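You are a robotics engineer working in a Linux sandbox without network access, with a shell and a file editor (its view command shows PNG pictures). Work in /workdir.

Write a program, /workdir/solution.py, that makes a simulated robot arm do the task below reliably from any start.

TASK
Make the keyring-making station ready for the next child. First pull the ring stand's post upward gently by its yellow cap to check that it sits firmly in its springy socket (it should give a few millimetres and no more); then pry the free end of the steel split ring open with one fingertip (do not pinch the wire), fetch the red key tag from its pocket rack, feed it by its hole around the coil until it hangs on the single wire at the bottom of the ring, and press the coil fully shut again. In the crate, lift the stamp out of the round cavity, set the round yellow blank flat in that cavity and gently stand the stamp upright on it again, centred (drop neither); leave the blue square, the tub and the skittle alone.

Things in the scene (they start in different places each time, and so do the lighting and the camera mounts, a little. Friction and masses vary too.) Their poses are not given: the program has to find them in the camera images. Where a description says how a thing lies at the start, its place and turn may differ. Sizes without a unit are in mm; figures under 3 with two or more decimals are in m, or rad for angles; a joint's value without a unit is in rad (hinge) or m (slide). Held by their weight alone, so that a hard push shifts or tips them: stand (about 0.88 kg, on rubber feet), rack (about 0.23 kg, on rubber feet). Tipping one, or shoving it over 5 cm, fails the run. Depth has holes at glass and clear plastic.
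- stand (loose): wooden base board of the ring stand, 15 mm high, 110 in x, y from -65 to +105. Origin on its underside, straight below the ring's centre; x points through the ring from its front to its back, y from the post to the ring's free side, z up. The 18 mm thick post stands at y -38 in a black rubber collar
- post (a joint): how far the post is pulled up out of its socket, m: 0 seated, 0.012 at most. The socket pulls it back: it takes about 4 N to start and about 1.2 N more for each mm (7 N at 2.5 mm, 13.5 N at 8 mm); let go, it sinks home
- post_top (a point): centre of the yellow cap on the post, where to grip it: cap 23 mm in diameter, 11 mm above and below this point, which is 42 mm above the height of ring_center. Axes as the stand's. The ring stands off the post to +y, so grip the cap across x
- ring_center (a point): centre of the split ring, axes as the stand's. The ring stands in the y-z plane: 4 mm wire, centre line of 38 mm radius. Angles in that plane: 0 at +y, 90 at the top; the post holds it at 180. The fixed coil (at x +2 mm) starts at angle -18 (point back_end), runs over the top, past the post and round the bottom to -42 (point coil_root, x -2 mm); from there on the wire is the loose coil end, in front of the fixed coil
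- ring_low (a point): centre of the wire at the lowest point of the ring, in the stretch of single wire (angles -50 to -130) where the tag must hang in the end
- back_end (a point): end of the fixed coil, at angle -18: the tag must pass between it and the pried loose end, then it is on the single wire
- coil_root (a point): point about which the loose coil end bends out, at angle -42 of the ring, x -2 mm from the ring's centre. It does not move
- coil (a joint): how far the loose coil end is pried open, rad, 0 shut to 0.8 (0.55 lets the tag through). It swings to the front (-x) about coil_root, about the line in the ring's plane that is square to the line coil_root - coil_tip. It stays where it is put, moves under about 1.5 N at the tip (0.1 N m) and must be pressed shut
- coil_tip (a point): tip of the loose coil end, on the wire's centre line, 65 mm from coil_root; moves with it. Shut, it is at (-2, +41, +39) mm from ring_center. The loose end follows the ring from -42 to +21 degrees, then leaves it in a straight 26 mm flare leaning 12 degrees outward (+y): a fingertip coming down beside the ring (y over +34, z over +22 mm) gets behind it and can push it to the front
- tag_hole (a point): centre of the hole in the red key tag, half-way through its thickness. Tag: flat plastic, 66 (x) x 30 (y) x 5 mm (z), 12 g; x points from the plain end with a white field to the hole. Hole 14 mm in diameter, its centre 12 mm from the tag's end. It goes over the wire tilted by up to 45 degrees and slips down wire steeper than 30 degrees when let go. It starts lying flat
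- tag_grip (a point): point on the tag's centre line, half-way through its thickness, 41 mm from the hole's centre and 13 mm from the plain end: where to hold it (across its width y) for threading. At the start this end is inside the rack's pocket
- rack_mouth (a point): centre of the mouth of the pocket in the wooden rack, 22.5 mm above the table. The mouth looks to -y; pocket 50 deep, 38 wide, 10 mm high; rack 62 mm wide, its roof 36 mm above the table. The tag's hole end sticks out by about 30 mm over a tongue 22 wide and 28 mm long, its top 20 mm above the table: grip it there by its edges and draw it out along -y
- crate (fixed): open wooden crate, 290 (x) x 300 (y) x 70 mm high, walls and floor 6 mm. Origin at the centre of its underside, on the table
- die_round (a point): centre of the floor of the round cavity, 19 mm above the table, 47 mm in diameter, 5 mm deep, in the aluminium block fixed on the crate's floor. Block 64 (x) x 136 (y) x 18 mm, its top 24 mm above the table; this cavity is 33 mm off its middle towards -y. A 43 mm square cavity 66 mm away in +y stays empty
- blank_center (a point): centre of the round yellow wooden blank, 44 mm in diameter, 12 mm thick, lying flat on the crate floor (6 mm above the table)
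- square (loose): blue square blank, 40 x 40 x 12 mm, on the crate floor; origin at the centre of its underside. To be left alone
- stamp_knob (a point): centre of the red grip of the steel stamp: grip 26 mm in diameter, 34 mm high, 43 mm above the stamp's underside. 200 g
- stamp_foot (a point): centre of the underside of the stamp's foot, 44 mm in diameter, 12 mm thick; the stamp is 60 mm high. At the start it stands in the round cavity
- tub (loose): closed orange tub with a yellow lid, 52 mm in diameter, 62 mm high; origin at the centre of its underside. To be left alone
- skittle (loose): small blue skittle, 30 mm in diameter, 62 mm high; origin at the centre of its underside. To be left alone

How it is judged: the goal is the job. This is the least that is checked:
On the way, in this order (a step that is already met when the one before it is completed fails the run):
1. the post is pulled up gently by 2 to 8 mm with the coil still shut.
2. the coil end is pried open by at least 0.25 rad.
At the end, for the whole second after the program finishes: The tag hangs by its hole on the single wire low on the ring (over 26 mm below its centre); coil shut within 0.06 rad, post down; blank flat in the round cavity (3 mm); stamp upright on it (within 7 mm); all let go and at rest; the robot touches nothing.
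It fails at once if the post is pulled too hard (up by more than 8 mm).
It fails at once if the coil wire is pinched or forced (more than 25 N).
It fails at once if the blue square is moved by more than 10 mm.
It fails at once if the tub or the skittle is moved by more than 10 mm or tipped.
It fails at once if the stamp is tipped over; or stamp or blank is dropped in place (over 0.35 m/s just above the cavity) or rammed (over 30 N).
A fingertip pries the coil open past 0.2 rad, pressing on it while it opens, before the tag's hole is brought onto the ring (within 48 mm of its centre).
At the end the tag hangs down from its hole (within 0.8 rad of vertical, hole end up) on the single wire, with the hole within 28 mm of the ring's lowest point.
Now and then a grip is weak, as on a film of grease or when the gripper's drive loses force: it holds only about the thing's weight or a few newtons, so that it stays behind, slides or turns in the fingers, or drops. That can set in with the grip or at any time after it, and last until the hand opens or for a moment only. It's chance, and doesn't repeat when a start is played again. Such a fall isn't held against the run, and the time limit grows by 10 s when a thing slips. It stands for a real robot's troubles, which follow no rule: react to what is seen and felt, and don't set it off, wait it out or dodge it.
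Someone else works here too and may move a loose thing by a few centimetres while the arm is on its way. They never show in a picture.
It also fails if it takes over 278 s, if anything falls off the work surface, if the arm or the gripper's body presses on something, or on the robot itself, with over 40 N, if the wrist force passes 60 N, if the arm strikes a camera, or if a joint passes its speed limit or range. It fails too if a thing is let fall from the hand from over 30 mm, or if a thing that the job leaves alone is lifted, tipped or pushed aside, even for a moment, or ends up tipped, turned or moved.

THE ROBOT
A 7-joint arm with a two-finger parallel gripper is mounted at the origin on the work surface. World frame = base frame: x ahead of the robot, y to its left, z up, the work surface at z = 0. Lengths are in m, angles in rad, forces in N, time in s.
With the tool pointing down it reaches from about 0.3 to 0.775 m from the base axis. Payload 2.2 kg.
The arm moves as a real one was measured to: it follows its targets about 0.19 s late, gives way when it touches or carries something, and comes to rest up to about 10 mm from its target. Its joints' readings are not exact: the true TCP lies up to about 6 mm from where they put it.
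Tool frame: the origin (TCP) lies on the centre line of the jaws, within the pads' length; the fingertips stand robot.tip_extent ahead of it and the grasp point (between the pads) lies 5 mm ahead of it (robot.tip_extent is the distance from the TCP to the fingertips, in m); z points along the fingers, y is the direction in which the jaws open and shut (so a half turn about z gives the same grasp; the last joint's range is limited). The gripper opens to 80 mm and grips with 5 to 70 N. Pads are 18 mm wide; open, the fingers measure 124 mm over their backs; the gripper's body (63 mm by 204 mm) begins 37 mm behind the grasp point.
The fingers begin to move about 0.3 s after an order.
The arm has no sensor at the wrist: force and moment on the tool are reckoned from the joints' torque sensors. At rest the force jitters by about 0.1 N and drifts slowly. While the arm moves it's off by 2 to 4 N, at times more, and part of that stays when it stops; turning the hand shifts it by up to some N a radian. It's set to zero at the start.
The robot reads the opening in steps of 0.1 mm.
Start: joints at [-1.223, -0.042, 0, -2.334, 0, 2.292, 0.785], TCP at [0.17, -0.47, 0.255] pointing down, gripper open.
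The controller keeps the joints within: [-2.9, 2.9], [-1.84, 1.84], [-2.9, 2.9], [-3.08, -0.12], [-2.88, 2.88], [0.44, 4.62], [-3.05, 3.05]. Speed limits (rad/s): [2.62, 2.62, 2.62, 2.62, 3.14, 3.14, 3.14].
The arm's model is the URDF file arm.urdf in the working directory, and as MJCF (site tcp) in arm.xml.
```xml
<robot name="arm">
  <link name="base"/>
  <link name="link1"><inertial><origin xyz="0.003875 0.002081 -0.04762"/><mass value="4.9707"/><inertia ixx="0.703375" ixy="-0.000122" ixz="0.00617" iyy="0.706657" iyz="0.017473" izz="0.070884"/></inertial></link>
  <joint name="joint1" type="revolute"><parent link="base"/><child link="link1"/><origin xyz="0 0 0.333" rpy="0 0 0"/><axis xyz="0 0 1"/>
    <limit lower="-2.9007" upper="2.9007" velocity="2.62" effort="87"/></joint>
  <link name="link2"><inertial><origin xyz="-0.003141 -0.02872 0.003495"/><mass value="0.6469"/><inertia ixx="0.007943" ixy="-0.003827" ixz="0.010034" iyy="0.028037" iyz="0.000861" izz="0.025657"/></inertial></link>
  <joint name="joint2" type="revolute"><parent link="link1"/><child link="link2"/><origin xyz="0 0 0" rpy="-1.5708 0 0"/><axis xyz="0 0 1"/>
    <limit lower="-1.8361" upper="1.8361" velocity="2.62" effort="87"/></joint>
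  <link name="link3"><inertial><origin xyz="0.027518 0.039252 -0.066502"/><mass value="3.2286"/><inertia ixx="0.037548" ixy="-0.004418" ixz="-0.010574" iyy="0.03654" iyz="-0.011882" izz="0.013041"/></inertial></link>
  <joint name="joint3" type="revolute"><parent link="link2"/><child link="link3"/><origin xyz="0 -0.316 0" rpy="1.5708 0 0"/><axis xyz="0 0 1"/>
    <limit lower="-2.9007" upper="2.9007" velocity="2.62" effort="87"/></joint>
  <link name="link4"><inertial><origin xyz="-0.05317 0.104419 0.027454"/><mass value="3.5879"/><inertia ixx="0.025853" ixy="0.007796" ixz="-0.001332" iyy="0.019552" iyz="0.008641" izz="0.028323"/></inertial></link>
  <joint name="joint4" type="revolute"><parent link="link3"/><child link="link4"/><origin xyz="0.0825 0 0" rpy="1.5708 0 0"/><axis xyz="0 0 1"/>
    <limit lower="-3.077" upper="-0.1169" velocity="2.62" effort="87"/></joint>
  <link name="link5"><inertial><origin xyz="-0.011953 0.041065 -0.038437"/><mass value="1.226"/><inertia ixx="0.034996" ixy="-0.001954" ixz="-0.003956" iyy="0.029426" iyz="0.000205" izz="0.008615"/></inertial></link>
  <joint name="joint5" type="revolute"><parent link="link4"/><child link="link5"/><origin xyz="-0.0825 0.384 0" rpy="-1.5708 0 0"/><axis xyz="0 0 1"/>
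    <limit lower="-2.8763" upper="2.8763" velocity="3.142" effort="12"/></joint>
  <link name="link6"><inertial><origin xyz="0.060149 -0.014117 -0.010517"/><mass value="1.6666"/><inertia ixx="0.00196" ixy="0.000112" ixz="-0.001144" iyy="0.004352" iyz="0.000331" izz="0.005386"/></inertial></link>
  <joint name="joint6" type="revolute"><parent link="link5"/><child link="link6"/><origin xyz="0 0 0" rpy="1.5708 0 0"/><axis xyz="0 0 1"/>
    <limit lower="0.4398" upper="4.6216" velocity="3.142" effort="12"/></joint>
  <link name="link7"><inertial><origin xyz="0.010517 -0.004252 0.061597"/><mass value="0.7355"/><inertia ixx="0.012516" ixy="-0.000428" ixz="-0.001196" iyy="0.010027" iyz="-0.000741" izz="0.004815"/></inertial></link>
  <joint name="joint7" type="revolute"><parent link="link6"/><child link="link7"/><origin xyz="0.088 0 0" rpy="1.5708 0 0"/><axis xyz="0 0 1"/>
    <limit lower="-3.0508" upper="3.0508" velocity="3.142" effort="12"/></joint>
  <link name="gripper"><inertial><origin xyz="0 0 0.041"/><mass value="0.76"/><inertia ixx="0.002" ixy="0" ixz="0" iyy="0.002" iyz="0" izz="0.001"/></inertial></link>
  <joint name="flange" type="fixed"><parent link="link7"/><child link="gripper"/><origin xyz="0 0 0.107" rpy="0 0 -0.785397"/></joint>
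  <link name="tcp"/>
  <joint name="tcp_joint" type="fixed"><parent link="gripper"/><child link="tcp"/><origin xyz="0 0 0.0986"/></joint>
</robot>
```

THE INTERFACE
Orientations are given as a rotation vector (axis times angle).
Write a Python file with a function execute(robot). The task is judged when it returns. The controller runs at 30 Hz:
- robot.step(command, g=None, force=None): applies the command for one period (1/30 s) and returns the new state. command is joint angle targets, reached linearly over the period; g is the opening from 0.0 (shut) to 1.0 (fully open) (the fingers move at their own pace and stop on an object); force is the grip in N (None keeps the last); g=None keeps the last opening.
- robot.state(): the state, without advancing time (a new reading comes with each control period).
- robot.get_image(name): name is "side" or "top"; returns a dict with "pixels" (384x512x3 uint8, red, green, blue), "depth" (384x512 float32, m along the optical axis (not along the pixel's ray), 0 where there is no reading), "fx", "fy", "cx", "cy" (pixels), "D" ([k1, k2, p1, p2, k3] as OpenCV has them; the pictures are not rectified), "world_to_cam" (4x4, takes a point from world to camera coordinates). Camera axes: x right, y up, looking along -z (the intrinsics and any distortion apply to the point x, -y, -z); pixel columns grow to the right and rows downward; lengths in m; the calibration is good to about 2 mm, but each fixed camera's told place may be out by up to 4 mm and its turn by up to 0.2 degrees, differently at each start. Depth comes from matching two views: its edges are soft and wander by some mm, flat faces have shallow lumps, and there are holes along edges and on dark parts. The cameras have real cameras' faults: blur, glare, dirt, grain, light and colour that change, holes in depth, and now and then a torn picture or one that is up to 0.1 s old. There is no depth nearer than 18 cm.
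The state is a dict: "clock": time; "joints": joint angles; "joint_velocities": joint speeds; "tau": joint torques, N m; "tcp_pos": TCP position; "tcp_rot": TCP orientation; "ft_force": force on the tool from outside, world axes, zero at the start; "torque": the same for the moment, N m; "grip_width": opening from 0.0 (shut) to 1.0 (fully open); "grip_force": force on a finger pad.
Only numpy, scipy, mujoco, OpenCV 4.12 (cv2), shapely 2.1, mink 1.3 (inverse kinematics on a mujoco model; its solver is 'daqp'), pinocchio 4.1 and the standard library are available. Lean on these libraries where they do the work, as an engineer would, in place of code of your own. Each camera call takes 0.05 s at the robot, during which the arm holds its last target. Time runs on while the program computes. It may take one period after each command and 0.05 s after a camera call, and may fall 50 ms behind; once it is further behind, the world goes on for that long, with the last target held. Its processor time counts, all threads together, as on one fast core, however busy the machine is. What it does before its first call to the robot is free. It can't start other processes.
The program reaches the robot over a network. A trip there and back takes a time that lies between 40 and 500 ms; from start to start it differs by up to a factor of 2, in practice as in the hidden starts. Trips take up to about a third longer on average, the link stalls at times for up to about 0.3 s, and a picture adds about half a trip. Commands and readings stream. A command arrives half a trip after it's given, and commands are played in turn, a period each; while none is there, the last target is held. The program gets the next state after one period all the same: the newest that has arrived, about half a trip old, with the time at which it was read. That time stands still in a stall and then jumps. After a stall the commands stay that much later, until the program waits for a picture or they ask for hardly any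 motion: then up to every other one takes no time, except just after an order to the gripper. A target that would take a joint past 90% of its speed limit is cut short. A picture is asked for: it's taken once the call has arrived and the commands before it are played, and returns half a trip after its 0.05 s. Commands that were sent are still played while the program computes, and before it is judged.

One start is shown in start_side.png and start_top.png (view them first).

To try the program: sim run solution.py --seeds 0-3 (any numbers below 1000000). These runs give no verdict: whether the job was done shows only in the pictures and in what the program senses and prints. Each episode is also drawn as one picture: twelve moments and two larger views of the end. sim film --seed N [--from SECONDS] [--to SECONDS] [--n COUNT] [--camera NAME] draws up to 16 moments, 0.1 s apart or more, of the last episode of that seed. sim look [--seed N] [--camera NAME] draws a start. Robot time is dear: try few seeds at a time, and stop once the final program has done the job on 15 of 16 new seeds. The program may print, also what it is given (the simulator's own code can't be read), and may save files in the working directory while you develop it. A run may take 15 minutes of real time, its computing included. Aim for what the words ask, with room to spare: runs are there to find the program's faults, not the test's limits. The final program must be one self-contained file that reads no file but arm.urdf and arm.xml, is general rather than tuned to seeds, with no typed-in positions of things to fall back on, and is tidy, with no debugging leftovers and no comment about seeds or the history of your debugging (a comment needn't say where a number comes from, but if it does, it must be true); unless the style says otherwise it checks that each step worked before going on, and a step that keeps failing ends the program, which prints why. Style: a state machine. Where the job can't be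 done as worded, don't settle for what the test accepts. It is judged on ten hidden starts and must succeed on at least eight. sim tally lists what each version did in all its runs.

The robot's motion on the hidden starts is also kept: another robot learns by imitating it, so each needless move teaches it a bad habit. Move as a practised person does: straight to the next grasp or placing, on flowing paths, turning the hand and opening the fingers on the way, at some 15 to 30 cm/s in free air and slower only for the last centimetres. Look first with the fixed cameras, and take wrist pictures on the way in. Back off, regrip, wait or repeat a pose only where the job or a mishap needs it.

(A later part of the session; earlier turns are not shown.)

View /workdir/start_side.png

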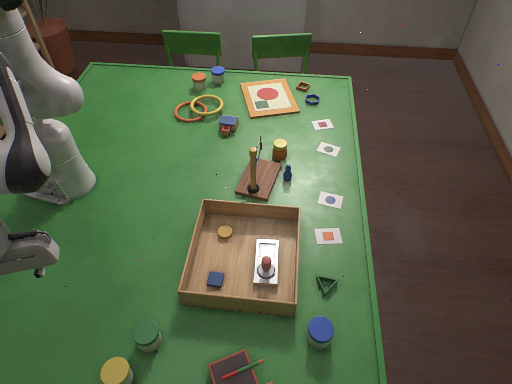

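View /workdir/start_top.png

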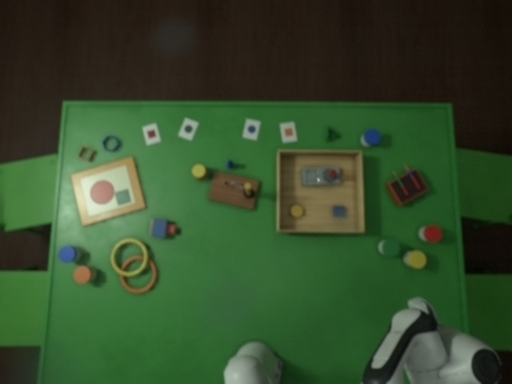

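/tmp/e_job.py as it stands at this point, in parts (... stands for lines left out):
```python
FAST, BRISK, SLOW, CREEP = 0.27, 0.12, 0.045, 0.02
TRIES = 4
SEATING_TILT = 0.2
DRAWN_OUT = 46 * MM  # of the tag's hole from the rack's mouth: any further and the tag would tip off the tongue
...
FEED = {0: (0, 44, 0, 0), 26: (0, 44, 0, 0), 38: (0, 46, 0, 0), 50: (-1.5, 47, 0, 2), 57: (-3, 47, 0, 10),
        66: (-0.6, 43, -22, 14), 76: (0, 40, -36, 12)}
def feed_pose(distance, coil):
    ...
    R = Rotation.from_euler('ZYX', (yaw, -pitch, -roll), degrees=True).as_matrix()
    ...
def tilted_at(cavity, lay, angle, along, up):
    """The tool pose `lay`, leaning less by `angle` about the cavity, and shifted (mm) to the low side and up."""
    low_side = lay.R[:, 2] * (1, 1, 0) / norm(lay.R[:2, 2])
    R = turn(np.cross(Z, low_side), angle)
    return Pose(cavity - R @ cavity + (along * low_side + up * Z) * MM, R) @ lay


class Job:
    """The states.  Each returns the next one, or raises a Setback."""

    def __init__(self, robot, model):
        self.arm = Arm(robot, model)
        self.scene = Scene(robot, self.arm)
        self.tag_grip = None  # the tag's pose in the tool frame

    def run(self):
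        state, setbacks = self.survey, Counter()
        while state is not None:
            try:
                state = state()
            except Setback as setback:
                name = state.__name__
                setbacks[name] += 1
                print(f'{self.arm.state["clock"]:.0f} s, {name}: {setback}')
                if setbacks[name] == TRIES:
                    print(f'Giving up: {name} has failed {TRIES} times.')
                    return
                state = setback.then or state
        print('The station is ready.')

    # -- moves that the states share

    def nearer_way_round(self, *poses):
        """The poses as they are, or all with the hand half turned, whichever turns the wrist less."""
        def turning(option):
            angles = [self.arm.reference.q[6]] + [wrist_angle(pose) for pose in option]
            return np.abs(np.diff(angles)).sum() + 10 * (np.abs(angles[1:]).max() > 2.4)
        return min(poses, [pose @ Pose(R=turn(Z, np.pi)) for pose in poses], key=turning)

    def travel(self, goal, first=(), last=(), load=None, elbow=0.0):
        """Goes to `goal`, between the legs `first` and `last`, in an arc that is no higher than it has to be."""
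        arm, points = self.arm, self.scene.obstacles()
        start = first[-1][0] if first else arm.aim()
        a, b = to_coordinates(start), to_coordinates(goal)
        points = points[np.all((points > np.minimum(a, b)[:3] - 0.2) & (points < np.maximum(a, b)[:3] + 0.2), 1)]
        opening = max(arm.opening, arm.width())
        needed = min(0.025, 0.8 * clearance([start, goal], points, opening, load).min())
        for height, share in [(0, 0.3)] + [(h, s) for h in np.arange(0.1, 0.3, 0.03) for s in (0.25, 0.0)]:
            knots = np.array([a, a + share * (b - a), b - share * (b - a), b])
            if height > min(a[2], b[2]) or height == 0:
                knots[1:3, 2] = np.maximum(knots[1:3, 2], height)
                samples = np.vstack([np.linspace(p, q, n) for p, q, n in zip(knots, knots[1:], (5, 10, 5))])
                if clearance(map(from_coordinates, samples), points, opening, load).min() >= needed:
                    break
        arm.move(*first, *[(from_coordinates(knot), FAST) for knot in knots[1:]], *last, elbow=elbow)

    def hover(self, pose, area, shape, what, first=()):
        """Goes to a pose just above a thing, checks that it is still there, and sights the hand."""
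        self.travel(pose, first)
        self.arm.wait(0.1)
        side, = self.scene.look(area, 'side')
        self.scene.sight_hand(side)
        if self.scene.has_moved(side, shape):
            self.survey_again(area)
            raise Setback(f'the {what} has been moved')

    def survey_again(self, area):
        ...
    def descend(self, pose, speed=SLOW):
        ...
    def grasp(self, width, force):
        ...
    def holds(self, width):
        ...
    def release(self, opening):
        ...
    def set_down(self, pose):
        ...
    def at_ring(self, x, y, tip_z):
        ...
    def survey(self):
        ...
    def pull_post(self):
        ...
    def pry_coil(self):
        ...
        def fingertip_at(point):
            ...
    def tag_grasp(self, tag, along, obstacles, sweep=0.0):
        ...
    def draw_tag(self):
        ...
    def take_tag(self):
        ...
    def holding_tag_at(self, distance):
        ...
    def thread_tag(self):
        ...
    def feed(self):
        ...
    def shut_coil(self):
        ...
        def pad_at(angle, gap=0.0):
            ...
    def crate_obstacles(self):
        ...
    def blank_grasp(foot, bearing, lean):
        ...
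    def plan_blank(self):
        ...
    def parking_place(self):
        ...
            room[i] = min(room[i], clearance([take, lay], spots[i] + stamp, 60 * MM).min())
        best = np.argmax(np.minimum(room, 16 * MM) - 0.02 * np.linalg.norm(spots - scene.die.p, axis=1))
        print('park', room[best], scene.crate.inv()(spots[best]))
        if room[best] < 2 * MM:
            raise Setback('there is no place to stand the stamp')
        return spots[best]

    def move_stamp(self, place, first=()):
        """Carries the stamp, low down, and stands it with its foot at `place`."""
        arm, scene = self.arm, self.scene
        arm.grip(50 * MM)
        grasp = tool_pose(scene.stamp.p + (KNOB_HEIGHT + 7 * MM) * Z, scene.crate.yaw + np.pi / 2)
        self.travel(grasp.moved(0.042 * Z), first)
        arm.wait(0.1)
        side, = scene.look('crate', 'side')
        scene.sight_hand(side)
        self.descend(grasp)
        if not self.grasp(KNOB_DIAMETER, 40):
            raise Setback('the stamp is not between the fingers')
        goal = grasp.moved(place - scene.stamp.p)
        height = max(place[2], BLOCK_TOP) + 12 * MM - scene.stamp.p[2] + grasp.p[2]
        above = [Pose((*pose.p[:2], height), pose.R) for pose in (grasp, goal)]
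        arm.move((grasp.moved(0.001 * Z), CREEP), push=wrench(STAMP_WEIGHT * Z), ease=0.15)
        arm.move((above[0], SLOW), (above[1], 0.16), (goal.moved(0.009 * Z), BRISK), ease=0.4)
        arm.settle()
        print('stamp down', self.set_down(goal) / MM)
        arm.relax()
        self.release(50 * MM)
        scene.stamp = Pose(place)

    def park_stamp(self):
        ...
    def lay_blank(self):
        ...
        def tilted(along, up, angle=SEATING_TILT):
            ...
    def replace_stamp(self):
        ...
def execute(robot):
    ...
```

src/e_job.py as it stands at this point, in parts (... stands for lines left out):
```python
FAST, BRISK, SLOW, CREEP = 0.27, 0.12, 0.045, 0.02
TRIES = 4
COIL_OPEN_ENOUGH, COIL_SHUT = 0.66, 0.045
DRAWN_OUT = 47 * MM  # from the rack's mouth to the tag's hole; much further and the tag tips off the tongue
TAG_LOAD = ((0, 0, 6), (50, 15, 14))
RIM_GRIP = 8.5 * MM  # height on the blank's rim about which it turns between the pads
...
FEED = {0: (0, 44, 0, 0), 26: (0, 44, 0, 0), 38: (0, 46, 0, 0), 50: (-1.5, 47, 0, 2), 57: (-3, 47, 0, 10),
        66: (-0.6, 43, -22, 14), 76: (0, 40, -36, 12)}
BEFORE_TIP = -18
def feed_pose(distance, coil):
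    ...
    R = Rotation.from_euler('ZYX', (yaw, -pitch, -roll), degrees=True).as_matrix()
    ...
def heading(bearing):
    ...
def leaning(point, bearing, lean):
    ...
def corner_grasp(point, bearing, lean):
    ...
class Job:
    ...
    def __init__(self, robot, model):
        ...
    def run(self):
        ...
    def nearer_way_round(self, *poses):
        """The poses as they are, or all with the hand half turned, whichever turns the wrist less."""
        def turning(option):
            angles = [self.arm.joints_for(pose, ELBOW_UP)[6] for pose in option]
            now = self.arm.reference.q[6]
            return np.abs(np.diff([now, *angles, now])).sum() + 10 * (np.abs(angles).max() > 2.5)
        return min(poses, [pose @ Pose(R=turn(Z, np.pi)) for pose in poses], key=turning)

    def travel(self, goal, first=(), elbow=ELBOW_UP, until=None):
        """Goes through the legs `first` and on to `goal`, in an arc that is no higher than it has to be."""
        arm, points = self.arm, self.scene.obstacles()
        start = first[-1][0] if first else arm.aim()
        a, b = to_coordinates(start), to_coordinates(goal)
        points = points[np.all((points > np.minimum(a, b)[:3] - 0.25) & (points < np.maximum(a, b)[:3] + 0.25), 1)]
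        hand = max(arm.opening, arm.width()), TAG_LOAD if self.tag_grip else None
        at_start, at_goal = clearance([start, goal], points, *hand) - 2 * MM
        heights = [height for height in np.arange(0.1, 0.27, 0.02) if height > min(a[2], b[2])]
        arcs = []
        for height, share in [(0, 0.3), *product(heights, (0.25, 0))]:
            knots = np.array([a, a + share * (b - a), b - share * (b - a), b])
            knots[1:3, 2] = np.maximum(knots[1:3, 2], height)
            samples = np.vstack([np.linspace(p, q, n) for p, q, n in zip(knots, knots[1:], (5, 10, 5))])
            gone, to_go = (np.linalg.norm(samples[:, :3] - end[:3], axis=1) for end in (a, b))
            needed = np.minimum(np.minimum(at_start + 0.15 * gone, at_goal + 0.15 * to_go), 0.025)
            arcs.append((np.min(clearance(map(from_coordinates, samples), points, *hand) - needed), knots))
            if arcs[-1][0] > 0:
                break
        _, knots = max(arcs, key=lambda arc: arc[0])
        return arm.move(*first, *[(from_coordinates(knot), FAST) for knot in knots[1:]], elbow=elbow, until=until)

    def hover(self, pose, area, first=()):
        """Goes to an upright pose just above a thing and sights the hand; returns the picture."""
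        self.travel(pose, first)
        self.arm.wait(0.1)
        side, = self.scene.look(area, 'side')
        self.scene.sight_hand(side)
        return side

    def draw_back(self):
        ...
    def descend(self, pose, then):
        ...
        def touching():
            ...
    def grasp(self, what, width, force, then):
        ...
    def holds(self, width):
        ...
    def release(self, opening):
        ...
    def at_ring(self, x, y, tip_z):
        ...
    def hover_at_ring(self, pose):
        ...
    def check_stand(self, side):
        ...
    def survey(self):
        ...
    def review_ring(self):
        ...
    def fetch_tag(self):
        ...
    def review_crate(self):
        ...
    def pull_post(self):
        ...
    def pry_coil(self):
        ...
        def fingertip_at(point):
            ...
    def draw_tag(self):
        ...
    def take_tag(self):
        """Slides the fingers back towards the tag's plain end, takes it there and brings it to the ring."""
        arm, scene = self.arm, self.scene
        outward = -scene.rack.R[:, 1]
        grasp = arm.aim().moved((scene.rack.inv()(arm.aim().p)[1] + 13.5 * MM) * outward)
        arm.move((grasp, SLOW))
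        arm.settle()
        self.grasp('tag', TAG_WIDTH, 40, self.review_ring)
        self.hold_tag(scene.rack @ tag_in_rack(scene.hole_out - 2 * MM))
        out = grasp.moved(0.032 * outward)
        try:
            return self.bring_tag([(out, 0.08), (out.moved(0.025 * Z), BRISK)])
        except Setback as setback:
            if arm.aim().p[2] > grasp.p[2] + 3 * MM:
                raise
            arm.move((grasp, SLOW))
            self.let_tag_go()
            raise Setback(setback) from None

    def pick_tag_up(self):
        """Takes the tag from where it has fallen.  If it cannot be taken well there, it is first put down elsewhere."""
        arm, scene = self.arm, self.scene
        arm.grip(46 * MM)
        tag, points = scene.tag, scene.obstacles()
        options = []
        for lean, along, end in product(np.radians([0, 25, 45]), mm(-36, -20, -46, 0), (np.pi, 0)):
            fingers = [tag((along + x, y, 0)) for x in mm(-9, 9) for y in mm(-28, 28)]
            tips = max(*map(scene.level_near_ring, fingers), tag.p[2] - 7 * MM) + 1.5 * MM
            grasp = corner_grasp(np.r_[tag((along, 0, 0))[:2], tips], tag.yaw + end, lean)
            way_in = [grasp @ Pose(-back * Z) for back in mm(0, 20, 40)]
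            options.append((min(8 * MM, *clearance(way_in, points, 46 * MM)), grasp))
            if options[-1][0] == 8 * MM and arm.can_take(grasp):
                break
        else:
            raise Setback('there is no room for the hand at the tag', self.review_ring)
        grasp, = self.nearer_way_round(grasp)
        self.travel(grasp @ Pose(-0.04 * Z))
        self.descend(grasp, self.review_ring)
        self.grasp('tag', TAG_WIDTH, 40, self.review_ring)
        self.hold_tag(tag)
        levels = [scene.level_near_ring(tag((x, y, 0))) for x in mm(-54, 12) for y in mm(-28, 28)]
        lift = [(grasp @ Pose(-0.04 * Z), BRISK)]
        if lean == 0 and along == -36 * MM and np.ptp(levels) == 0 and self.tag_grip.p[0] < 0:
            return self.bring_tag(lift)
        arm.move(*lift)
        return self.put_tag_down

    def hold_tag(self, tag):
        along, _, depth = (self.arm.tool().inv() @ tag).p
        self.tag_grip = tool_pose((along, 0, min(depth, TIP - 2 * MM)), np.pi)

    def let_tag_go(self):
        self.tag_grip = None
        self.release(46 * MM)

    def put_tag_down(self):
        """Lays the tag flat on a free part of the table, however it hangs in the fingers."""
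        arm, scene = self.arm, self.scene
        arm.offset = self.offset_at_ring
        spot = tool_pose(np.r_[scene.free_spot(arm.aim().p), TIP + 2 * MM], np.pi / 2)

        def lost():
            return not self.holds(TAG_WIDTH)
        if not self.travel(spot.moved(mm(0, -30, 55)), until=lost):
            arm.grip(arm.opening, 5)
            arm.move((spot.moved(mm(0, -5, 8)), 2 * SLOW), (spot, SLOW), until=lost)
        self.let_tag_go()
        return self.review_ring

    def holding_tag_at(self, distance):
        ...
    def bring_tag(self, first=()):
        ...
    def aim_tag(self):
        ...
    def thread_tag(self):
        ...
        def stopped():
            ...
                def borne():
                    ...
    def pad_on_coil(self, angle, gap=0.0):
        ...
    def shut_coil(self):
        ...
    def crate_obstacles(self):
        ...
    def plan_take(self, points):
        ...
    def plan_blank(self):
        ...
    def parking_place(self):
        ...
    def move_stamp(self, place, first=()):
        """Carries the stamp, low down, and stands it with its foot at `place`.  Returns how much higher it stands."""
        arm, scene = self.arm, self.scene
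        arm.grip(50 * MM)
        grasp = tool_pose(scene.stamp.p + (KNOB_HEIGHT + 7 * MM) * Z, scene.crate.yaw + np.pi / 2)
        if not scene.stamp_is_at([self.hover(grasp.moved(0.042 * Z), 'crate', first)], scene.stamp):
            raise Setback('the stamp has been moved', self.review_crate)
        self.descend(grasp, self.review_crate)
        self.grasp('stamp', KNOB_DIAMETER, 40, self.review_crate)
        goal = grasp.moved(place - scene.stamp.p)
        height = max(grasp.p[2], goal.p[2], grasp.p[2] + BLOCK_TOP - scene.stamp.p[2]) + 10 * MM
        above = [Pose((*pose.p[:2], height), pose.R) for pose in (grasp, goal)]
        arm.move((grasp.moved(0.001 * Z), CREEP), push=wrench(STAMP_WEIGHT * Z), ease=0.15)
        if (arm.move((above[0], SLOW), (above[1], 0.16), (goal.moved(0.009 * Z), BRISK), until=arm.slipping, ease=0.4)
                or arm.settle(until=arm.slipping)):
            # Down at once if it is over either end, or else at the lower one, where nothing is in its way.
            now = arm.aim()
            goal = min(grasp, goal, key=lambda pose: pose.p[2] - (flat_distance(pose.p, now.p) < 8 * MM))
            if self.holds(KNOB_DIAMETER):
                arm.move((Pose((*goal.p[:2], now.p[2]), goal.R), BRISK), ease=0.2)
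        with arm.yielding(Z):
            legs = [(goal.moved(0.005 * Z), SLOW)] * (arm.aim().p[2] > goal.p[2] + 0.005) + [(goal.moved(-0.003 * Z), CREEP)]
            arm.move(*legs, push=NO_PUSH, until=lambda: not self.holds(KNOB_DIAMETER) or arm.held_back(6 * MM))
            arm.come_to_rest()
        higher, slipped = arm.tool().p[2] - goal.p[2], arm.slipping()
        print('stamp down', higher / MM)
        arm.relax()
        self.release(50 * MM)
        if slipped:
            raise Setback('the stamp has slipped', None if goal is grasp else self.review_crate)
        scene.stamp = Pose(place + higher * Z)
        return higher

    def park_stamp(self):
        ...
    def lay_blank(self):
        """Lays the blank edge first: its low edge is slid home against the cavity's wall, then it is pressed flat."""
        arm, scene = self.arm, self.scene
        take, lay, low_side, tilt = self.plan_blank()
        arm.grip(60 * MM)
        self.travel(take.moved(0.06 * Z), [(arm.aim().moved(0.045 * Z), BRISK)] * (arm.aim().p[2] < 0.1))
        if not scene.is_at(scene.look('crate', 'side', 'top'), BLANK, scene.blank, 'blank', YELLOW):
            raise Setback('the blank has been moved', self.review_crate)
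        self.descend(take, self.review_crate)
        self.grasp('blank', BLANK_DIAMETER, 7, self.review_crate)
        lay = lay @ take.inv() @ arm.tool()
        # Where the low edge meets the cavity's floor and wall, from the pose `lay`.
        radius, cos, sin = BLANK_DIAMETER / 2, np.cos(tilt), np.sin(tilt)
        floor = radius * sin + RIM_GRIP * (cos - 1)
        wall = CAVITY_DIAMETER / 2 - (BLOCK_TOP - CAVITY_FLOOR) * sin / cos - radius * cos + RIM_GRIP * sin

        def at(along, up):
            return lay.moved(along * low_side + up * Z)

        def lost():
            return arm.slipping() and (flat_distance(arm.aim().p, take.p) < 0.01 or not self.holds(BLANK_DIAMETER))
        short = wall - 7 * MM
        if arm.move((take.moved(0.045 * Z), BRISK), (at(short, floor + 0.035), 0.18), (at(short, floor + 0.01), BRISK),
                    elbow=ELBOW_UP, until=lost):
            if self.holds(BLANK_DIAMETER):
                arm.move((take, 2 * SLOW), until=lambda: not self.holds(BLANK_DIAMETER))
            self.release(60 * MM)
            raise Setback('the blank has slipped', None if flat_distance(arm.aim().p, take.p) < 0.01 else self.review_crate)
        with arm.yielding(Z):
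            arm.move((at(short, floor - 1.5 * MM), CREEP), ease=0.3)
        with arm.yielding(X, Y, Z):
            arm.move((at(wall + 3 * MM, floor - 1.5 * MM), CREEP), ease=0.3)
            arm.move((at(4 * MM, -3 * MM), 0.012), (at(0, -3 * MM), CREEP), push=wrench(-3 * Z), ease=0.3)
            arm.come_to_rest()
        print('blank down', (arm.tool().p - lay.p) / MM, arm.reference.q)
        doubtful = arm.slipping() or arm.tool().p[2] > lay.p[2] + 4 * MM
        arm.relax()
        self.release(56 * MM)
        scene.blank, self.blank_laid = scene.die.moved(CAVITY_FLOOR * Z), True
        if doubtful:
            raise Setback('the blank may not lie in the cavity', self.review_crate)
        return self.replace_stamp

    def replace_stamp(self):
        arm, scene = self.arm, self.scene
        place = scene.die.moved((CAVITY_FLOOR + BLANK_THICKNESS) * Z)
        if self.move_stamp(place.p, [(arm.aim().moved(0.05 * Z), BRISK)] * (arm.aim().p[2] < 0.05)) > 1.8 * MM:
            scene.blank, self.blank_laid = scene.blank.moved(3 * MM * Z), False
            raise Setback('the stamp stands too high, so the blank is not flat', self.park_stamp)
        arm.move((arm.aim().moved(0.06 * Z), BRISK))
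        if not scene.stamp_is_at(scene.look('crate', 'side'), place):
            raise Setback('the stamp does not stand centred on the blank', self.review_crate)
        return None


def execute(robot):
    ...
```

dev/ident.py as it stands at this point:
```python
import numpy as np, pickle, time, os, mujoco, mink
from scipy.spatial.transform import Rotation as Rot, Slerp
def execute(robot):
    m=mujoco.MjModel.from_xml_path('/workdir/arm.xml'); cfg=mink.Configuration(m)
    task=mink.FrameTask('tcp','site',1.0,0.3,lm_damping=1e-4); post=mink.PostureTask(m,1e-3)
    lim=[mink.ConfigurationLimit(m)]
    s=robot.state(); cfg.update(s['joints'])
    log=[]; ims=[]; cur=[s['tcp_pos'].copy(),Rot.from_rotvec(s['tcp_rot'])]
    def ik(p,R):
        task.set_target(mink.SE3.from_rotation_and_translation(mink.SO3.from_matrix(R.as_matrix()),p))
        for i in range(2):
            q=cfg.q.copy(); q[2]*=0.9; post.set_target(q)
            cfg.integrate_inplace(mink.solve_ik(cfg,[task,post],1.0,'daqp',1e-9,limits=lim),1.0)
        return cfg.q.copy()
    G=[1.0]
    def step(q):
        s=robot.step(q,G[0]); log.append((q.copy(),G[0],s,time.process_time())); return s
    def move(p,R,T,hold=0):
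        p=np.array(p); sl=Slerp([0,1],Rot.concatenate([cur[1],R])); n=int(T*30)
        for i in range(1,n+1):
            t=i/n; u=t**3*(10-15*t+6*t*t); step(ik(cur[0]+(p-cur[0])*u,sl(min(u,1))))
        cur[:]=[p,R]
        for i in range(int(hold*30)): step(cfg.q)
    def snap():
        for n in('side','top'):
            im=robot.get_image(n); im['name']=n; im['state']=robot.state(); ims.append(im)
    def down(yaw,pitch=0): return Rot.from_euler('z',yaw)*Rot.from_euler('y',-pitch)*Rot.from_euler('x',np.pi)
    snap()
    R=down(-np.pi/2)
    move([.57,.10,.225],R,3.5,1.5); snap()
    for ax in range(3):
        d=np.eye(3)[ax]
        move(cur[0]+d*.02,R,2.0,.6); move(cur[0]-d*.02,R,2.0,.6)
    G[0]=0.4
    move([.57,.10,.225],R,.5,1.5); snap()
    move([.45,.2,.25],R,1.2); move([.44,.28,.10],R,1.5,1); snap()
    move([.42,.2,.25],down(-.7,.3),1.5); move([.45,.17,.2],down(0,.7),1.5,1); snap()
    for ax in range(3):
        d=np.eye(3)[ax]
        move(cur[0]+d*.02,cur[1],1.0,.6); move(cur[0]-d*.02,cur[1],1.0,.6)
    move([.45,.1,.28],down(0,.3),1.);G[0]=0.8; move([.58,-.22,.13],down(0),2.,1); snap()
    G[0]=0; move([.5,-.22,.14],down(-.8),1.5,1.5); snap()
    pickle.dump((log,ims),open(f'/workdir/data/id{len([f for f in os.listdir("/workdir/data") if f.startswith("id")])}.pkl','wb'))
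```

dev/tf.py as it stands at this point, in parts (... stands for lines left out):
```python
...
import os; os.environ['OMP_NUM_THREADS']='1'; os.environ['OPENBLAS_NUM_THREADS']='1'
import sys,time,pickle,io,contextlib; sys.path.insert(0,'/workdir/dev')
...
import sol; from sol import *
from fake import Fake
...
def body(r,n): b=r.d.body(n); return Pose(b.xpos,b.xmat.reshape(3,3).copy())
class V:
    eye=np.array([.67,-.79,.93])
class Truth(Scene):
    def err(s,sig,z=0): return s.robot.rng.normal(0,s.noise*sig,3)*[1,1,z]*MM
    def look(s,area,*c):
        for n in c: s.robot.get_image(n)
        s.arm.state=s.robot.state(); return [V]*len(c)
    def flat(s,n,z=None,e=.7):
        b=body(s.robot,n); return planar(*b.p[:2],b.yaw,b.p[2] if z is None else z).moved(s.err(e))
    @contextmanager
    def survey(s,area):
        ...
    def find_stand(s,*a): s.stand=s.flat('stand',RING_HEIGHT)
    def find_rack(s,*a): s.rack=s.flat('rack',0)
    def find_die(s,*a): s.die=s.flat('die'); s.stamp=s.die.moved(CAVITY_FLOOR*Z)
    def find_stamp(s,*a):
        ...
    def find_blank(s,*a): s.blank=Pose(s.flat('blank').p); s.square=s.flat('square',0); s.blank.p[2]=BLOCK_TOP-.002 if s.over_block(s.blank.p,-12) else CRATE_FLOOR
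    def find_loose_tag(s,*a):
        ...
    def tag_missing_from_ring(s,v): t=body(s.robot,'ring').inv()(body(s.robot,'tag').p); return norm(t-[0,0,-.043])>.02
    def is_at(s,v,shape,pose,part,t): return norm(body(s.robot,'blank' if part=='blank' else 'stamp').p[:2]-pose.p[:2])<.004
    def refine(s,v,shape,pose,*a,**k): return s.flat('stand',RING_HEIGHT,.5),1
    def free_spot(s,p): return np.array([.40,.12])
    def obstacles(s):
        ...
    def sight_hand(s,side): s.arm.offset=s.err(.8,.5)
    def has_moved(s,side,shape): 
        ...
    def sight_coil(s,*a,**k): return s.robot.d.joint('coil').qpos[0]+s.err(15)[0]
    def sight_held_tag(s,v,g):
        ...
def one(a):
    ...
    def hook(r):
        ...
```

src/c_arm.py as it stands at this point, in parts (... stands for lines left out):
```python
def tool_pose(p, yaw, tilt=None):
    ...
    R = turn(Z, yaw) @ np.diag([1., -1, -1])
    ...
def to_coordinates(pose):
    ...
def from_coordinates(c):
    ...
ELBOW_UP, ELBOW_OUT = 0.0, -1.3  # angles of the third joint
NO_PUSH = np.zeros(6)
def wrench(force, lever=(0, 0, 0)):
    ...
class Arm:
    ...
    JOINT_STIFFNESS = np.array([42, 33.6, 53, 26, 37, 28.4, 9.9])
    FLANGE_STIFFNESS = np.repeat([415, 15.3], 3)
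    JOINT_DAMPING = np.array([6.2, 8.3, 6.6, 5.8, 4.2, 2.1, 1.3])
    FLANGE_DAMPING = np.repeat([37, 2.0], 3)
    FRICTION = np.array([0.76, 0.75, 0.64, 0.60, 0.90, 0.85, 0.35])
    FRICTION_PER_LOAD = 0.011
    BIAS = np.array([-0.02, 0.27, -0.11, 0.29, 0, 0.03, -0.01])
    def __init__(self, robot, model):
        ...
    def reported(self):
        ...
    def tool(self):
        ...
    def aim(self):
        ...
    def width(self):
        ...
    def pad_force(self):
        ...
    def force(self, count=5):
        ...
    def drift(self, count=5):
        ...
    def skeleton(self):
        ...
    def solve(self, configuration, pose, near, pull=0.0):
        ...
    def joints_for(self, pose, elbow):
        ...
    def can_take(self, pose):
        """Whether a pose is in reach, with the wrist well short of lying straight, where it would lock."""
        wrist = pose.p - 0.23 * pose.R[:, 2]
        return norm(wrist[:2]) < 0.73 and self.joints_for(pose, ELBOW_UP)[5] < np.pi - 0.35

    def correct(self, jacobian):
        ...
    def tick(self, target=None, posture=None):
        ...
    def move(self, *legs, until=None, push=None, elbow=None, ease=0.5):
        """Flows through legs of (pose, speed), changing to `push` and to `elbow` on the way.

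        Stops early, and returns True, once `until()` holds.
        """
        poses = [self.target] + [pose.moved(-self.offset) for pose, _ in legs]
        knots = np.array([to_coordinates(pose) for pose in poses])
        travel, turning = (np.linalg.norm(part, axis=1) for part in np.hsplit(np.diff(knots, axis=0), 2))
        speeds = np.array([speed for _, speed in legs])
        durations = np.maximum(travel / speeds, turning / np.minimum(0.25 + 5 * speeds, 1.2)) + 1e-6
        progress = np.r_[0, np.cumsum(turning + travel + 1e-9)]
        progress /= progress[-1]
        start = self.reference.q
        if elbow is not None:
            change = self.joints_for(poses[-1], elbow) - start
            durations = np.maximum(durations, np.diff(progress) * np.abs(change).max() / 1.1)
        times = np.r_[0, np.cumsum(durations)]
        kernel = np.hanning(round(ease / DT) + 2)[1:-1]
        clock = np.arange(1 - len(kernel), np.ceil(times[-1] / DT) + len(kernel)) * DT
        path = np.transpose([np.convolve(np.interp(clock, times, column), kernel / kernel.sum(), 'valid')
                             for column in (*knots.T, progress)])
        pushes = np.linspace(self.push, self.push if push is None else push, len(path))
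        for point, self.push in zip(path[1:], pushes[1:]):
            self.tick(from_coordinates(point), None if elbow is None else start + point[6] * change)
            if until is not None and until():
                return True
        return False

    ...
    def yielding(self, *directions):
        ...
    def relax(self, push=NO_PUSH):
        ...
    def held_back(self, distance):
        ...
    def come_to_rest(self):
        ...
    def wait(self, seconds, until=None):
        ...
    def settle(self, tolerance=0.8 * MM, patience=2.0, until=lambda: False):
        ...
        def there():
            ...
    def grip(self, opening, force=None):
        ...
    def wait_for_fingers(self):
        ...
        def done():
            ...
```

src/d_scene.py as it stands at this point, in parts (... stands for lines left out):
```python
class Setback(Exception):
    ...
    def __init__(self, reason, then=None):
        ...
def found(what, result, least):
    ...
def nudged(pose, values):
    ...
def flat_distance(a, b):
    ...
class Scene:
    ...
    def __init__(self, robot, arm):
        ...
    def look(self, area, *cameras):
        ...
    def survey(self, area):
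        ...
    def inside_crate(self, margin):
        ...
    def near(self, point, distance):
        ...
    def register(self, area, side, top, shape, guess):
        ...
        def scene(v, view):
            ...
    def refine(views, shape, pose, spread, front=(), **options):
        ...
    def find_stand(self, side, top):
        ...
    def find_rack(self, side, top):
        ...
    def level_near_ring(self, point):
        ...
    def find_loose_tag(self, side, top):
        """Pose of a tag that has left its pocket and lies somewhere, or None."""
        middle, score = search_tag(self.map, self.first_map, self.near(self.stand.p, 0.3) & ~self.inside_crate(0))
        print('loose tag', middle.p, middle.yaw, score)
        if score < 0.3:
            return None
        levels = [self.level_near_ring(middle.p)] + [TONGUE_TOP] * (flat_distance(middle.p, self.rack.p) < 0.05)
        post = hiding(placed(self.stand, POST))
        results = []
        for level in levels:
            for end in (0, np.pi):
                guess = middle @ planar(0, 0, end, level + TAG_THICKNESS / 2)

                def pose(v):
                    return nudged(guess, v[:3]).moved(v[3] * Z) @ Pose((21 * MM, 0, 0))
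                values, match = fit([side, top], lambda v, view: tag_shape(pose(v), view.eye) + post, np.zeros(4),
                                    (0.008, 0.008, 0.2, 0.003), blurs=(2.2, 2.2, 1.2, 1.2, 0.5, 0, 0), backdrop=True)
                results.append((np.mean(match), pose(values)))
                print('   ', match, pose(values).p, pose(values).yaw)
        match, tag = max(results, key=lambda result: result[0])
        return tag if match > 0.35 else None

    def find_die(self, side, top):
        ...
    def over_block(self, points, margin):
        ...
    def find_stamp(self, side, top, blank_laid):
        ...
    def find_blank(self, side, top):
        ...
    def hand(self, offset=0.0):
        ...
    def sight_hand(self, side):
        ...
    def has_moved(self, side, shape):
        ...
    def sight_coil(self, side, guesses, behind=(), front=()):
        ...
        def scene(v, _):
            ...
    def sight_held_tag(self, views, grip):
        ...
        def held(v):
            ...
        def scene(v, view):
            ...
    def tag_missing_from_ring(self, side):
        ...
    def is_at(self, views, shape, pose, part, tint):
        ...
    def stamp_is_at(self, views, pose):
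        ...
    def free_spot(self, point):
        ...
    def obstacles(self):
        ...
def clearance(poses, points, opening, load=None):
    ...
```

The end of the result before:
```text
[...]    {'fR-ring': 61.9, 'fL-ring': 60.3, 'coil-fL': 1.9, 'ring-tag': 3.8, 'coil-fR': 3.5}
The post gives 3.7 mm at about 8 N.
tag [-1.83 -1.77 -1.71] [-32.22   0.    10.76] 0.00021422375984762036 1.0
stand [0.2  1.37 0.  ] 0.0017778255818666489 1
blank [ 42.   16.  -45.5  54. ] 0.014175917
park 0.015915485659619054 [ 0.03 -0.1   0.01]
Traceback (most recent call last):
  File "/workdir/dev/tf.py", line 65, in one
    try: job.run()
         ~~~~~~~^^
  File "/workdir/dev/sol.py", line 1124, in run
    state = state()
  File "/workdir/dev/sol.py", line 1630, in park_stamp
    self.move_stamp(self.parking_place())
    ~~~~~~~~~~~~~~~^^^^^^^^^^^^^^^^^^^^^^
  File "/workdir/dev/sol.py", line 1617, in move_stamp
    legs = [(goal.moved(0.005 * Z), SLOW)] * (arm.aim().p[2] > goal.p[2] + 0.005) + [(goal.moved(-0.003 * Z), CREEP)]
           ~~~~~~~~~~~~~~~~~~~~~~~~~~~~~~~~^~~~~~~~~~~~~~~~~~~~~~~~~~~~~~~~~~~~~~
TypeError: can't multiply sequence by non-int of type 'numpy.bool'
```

```bash
cd /workdir; export OMP_NUM_THREADS=1 OPENBLAS_NUM_THREADS=1; python - <<'E'
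exec(open('dev/ed.py').read())
between(J,"    def run(self):","    # -- moves",'''    def run(self):
        state, tries = self.survey, Counter()
        while state is not None:
            name = state.__name__
            tries[name] += 1
            if tries[name] > TRIES:
                print(f'Giving up: {name} has been tried {TRIES} times.')
                return
            try:
                state = state()
            except Setback as setback:
                print(f'{self.arm.state["clock"]:.0f} s, {name}: {setback}')
                state = setback.then or state
        print('The station is ready.')

''')
sub(J,"TRIES = 4","TRIES = 6")
between(J,"    def travel(","    def hover(",'''    def travel(self, goal, first=(), elbow=ELBOW_UP, until=None):
        """Goes through the legs `first` and on to `goal`, in an arc that is no higher than it has to be."""
        arm, points = self.arm, self.scene.obstacles()
        start = first[-1][0] if first else arm.aim()
        a, b = to_coordinates(start), to_coordinates(goal)
        points = points[np.all(np.abs(points - (start.p + goal.p) / 2) < np.abs(goal.p - start.p) / 2 + 0.2, 1)]
        hand = max(arm.opening, arm.width()), TAG_LOAD if self.tag_grip else None
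        ends = [arm.aim(), *[pose for pose, _ in first], goal]
        room_at_ends = clearance(ends, points, *hand) - 3 * MM
        heights = [height for height in np.arange(0.11, 0.27, 0.03) if height > min(a[2], b[2])]
        arcs = []
        for height, share in [(0, 0.3), *product(heights, (0.25, 0))]:
            knots = np.array([a + share * (b - a), b - share * (b - a), b])
            knots[:2, 2] = np.maximum(knots[:2, 2], height)
            path = arm.plan([*first, *[(from_coordinates(knot), FAST) for knot in knots]], elbow)
            poses = [from_coordinates(point).moved(arm.offset) for point in path[::3]]
            distances = cdist([pose.p for pose in poses], [pose.p for pose in ends])
            needed = np.minimum((room_at_ends + 0.15 * distances).min(1), 0.025)
            arcs.append((np.min(clearance(poses, points, *hand) - needed), path))
            if arcs[-1][0] > 0:
                break
        print('arc', len(arcs), np.round([arc[0] / MM for arc in arcs]))
        return arm.follow(max(arcs, key=lambda arc: arc[0])[1], until)

''')
sub(A,"from scipy.spatial.transform","from scipy.spatial.distance import cdist\nfrom scipy.spatial.transform")
sub(C,"def plan(self, legs, elbow, ease):","def plan(self, legs, elbow=None, ease=0.5):")
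between(C,"        for point in path[1:]:\n            near","    @contextmanager",'''        rows = [np.r_[knots[0], start]]
        for *coordinates, share in path[1:]:
            # While the posture changes, the hand's turn gives way a little to keep the joints on a direct course.
            near, pull = (configuration.q, 0) if elbow is None else (start + share * change, 0.1 * np.sin(np.pi * share))
            for _ in range(2):
                self.solve(configuration, from_coordinates(coordinates), near, pull)
            site = configuration.data.site(0)
            rows.append(np.r_[to_coordinates(Pose(site.xpos, site.xmat.reshape(3, 3))), configuration.q])
        haste = np.maximum(np.abs(np.diff(rows, axis=0))[:, 6:].max(1) / (self.JOINT_SPEED * DT), 1)
        clock = np.r_[0, np.cumsum(gaussian_filter1d(maximum_filter1d(haste, 7), 2))]
        return interp1d(clock, rows, axis=0)(np.linspace(0, clock[-1], round(clock[-1]) + 1)[1:])

    def follow(self, path, until=None, push=None):
        """Plays a planned path, changing to `push` on the way.  Stops early, and returns True, once `until()` holds."""
        pushes = np.linspace(self.push, self.push if push is None else push, len(path) + 1)
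        for point, self.push in zip(path, pushes[1:]):
            self.tick(from_coordinates(point), point[6:])
            if until is not None and until():
                return True
        return False

    def move(self, *legs, until=None, push=None, elbow=None, ease=0.5):
        return self.follow(self.plan(legs, elbow, ease), until, push)

''')
sub(C,"        joints = [self.reference.q]\n","        start = self.reference.q\n"); sub(C,"elbow) - joints[0]","elbow) - start"); sub(C,"self.model, joints[0])","self.model, start)")
sub(C,"of a smooth path through the legs.\"\"\"","of a smooth path through legs of (pose, speed).\n\n        With `elbow`, the third joint goes to that angle on the way.\n        \"\"\"")
sub(C,"        return norm(wrist[:2]) < 0.73 and self.joints_for(pose, ELBOW_UP)[5] < np.pi - 0.35","        upright = pose.R[2, 2] < -0.999\n        return norm(wrist[:2]) < 0.73 and (upright or self.joints_for(pose, ELBOW_UP)[5] < np.pi - 0.35)")
between(J,"    def hold_tag","    def let_tag_go",'''    def hold_tag(self, tag):
        """Notes how the tag is held, now that the pads have centred it and squared it up."""
        grip = self.arm.tool().inv() @ tag
        self.tag_grip = tool_pose((grip.p[0], 0, min(grip.p[2], TIP - 2 * MM)), np.pi * (grip.R[0, 0] < 0))

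''')
sub(J," and np.ptp(levels) == 0 and self.tag_grip.p[0] < 0:"," and np.ptp(levels) == 0:")
between(J,"        if not self.travel(spot.moved(mm(0, -30","        self.let_tag_go()\n        return self.review_ring",'''        trailing = (spot @ self.tag_grip).R[:, 0] * (1, 1, 0)
        if not self.travel(spot.moved(0.03 * trailing + 0.055 * Z), until=lost):
            arm.grip(arm.opening, 5)
            arm.move((spot.moved(0.005 * trailing + 0.008 * Z), 2 * SLOW), (spot, SLOW), until=lost)
''')
sub(J,"            legs = [(goal.moved(0.005 * Z), SLOW)] * (arm.aim().p[2] > goal.p[2] + 0.005) + [(goal.moved(-0.003 * Z), CREEP)]\n            arm.move(*legs, push=NO_PUSH, until=","            near = goal.moved(min(0.005, arm.aim().p[2] - goal.p[2]) * Z)\n            arm.move((near, SLOW), (goal.moved(-0.003 * Z), CREEP), push=NO_PUSH,\n                     until=")
sub(J,"[(arm.aim().moved(0.045 * Z), BRISK)] * (arm.aim().p[2] < 0.1))","self.way_up())")
sub(J,"self.move_stamp(place.p, [(arm.aim().moved(0.05 * Z), BRISK)] * (arm.aim().p[2] < 0.05))","self.move_stamp(place.p)")
sub(J,"def move_stamp(self, place, first=()):","def move_stamp(self, place):"); sub(J,"0.042 * Z), 'crate', first)","0.042 * Z), 'crate', self.way_up())")
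sub(J,"    def move_stamp",'''    def way_up(self):
        """The first leg of a move from low in the crate, if the hand is there."""
        now = self.arm.aim()
        return [(now.moved(0.04 * Z), BRISK)] if now.p[2] < 0.09 else []

    def move_stamp''')
sub(S,"levels = [self.level_near_ring(middle.p)] + [TONGUE_TOP] * (flat_distance(middle.p, self.rack.p) < 0.05)","levels = [self.level_near_ring(middle.p)] + ([TONGUE_TOP] if flat_distance(middle.p, self.rack.p) < 0.05 else [])")
E
timeout 900 python dev/tf.py 0 6 1 v 2>&1 | cut -c1-260 | head -150
```

```text
== 0  OK t=84 {'post': 3.12, 'coil': 0.79, 'tilt': 0.32, 'q7': 1.14, 'qv': 1.3, 'q4': 2.6, 'q3': 1.25, 'q5': 0.71, 'q6': 3.46} tag [ -0.45  -0.   -42.68] coil -0.000 rack 0 sq 0 moved [-1.81 -1.92]
   {'fL-ring': 61.2, 'fR-ring': 62.6, 'coil-fL': 1.8, 'ring-tag': 3.5, 'coil-fR': 3.4, 'blank-die': 9.4, 'blank-stamp': 9.3}
arc 1 [8.]
The post gives 3.5 mm at about 8 N.
arc 5 [-5. -5. -0. -3.  3.]
arc 13 [-14. -14. -15. -14. -14.  -8.  -8.  -9.  -8.  -8.  -8.  -8.  -8.]
tag [ 0.11  1.1  -2.13] [-31.44   0.02  11.08] 0.0003894279207446285 1.0
stand [-1.19 -2.01  0.  ] 0.004357839238852357 1
44 s, shut_coil: the coil is not shut
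arc 1 [8.]
blank [ 42.    16.    38.84 -30.  ] 0.015370358
park 0.016624003535154745 [0.07 0.11 0.01]
arc 9 [-27. -27. -22. -27. -16. -21. -11.  -1.   4.]
stamp down 0.5858501116861176
blank [ 42.    16.    38.84 -30.  ] 0.015370358
arc 13 [-5. -4. -3. -3. -3. -3. -3. -3. -3. -3. -3. -3. -3.]
blank down [ 1.58  0.45 -0.79] [-0.32  0.9  -0.   -1.44 -0.21  1.92  0.42]
arc 2 [-1.  3.]
stamp down 0.3263213118395447
The station is ready.
== 1  OK t=88 {'post': 3.12, 'coil': 0.77, 'tilt': 0.21, 'q7': 1.17, 'qv': 1.33, 'q4': 2.51, 'q3': 1.39, 'q5': 0.67, 'q6': 3.59} tag [ -3.57   1.86 -42.42] coil -0.000 rack 0 sq 0 moved [-0.36 -2.23]
   {'fL-ring': 60.9, 'fR-ring': 62.2, 'coil-fL': 1.9, 'ring-tag': 3.5, 'coil-fR': 3.7, 'blank-die': 10.4, 'blank-stamp': 10.3}
arc 1 [6.]
The post gives 3.5 mm at about 8 N.
arc 3 [-2. -1.  3.]
arc 13 [-9. -9. -8. -9. -8. -8. -8. -8. -8. -9. -8. -8. -8.]
tag [ 0.46 -0.03 -1.91] [-31.01  -0.     9.86] -0.0006110355737450392 1.0
stand [ 0.98 -2.75  0.  ] 0.01411426436330726 1
blank [ 38.   24.   42.5 -18. ] 0.015023362
park 0.016749537479189336 [0.01 0.1  0.01]
arc 9 [-30. -30. -24. -29. -18. -23. -11.  -0.   3.]
stamp down 0.09012021640566331
blank [ 38.   24.   42.5 -18. ] 0.015023362
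arc 13 [-3. -3. -3. -3. -3. -3. -3. -3. -3. -3. -3. -3. -3.]
blank down [ 0.47  0.65 -0.75] [-0.32  0.92 -0.   -1.4  -0.19  2.14  0.16]
arc 2 [-9.  3.]
stamp down 0.24104858773456306
The station is ready.
== 2  OK t=80 {'post': 2.76, 'coil': 0.78, 'tilt': 0.43, 'q7': 2.37, 'qv': 1.03, 'q4': 2.6, 'q3': 1.21, 'q5': 0.31, 'q6': 3.56} tag [ -3.21   2.48 -42.67] coil -0.001 rack 0 sq 0 moved [ 1.28 -0.12]
   {'fR-ring': 62.7, 'fL-ring': 60.5, 'coil-fL': 2.1, 'ring-tag': 5.8, 'coil-fR': 3.3, 'blank-die': 11.0, 'blank-stamp': 10.9}
arc 1 [8.]
The post gives 4.2 mm at about 8 N.
arc 7 [-19. -19. -15. -17.  -8. -13.   0.]
arc 1 [1.]
tag [-0.04  0.22  0.23] [-36.05   0.    10.09] -0.00099079364714245 1.0
stand [0.93 0.53 0.  ] 0.032708922869202184 1
blank [ 34.    16.   -46.38  30.  ] 0.018976342
park 0.017589566091291413 [ 0.   -0.08  0.01]
arc 9 [-28. -28. -23. -28. -17. -22. -11.  -1.   3.]
stamp down 0.5413230328966747
blank [ 34.    16.   -46.38  30.  ] 0.018976342
arc 13 [-3. -3. -3. -3. -2. -3. -2. -3. -2. -3. -2. -3. -2.]
blank down [ 3.21  1.04 -0.3 ] [-0.31  0.82 -0.   -1.58 -0.01  2.09 -2.37]
arc 2 [-14.   3.]
stamp down 0.4030006129167596
The station is ready.
== 3  OK t=85 {'post': 2.37, 'coil': 0.74, 'tilt': 0.32, 'q7': 1.17, 'qv': 1.31, 'q4': 2.6, 'q3': 1.37, 'q5': 0.83, 'q6': 4.0} tag [ -1.98   2.17 -42.83] coil -0.001 rack 0 sq 0 moved [-1.33 -1.6 ]
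   {'fR-ring': 62.4, 'fL-ring': 60.2, 'coil-fL': 2.1, 'coil-tag': 0.6, 'ring-tag': 7.3, 'coil-fR': 3.2, 'blank-die': 11.1, 'blank-stamp': 11.0}
arc 1 [2.]
The post gives 5.7 mm at about 8 N.
arc 5 [-7. -7. -3. -6.  2.]
arc 13 [-14. -14. -12. -13.  -9.  -8.  -8.  -9.  -8.  -8.  -8.  -9.  -8.]
tag [2.17 1.31 0.67] [-37.32   0.02  11.39] -0.0006068323824121785 1.0
stand [-2.24 -2.17  0.  ] 0.02242383994627964 1
blank [ 30.   16.   46.4 -18. ] 0.014284209
park 0.015589512884616852 [-0.02  0.01  0.01]
arc 5 [-1. -1. -0. -1.  0.]
stamp down 0.20796261400337496
blank [ 30.   16.   46.4 -18. ] 0.014284209
arc 13 [-3. -3. -3. -3. -3. -3. -3. -3. -3. -3. -3. -3. -3.]
blank down [ 0.07  0.51 -0.76] [-0.32  0.66 -0.   -1.9  -0.25  2.38  0.16]
arc 2 [-16.   3.]
stamp down 0.3395334272661421
The station is ready.
== 4  OK t=80 {'post': 3.18, 'coil': 0.79, 'tilt': 0.06, 'q7': 2.14, 'qv': 1.31, 'q4': 2.82, 'q3': 1.46, 'q5': 0.5, 'q6': 3.99} tag [ -1.    -1.64 -42.76] coil -0.000 rack 0 sq 0 moved [-0.57 -0.91]
   {'fL-ring': 60.7, 'fR-ring': 60.7, 'coil-fL': 1.9, 'ring-tag': 4.7, 'coil-fR': 3.2, 'blank-die': 11.5, 'blank-stamp': 11.4}
arc 1 [5.]
The post gives 3.4 mm at about 8 N.
arc 1 [2.]
arc 13 [-17. -17. -18. -18. -18. -12. -12.  -8.  -9.  -9.  -8.  -8.  -8.]
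tag [-0.11  0.55 -0.57] [-36.28   0.07  10.39] 0.002099751085035818 1.0
stand [-0.33  0.55  0.  ] -0.004267302558294227 1
blank [ 30.    16.   -40.51 -96.  ] 0.012906185
park 0.02050961211507612 [ 0.04 -0.1   0.01]
arc 9 [-26. -26. -21. -25. -16. -21. -10.  -1.   4.]
stamp down 0.3076823045297383
blank [ 30.    16.   -40.51 -96.  ] 0.012906185
arc 13 [-5. -4. -3. -3. -2. -3. -2. -3. -2. -3. -2. -3. -2.]
blank down [ 0.43  0.17 -0.52] [-0.41  0.86  0.01 -1.58  0.38  2.5  -0.68]
arc 2 [-2.  3.]
stamp down 0.06990131918113707
The station is ready.
== 5  OK t=87 {'post': 3.23, 'coil': 0.78, 'tilt': 0.12, 'q7': 1.31, 'qv': 1.31, 'q4': 2.57, 'q3': 1.27, 'q5': 0.59, 'q6': 3.62} tag [ -2.89  -0.05 -42.62] coil -0.000 rack 0 sq 0 moved [-0.08 -0.48]
   {'fR-ring': 62.0, 'fL-ring': 60.5, 'coil-fL': 1.9, 'ring-tag': 4.2, 'coil-fR': 3.7, 'blank-die': 11.7, 'blank-stamp': 11.6}
arc 1 [6.]
The post gives 3.7 mm at about 8 N.
arc 5 [-9. -9. -2. -7.  3.]
arc 13 [-9. -9. -8. -9. -8. -8. -8. -8. -9. -9. -9. -8. -8.]
tag [-0.45  0.98  0.31] [-32.15   0.01  10.63] 0.000131397837019407 1.0
stand [0.24 1.65 0.  ] 0.0018088741539761671 1
blank [ 42.   16.  -45.5  54. ] 0.014175917
park 0.015915485659619054 [ 0.03 -0.1   0.01]
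arc 8 [-12. -12. -12. -12. -10. -12.  -6.   4.]
stamp down -0.10327302770901658
blank [ 42.   16.  -45.5  54. ] 0.014175917
arc 13 [-17.  -3.  -3.  -3.  -3.  -3.  -3.  -3.  -3.  -3.  -3.  -3.  -3.]
blank down [-1.62 -0.29 -0.61] [-0.26  0.75 -0.   -1.71 -0.19  2.03  0.5 ]
arc 13 [-7. -1. -0. -1. -0. -0. -0. -0. -0. -0. -0. -0. -0.]
stamp down 0.15810561962088798
The station is ready.
```

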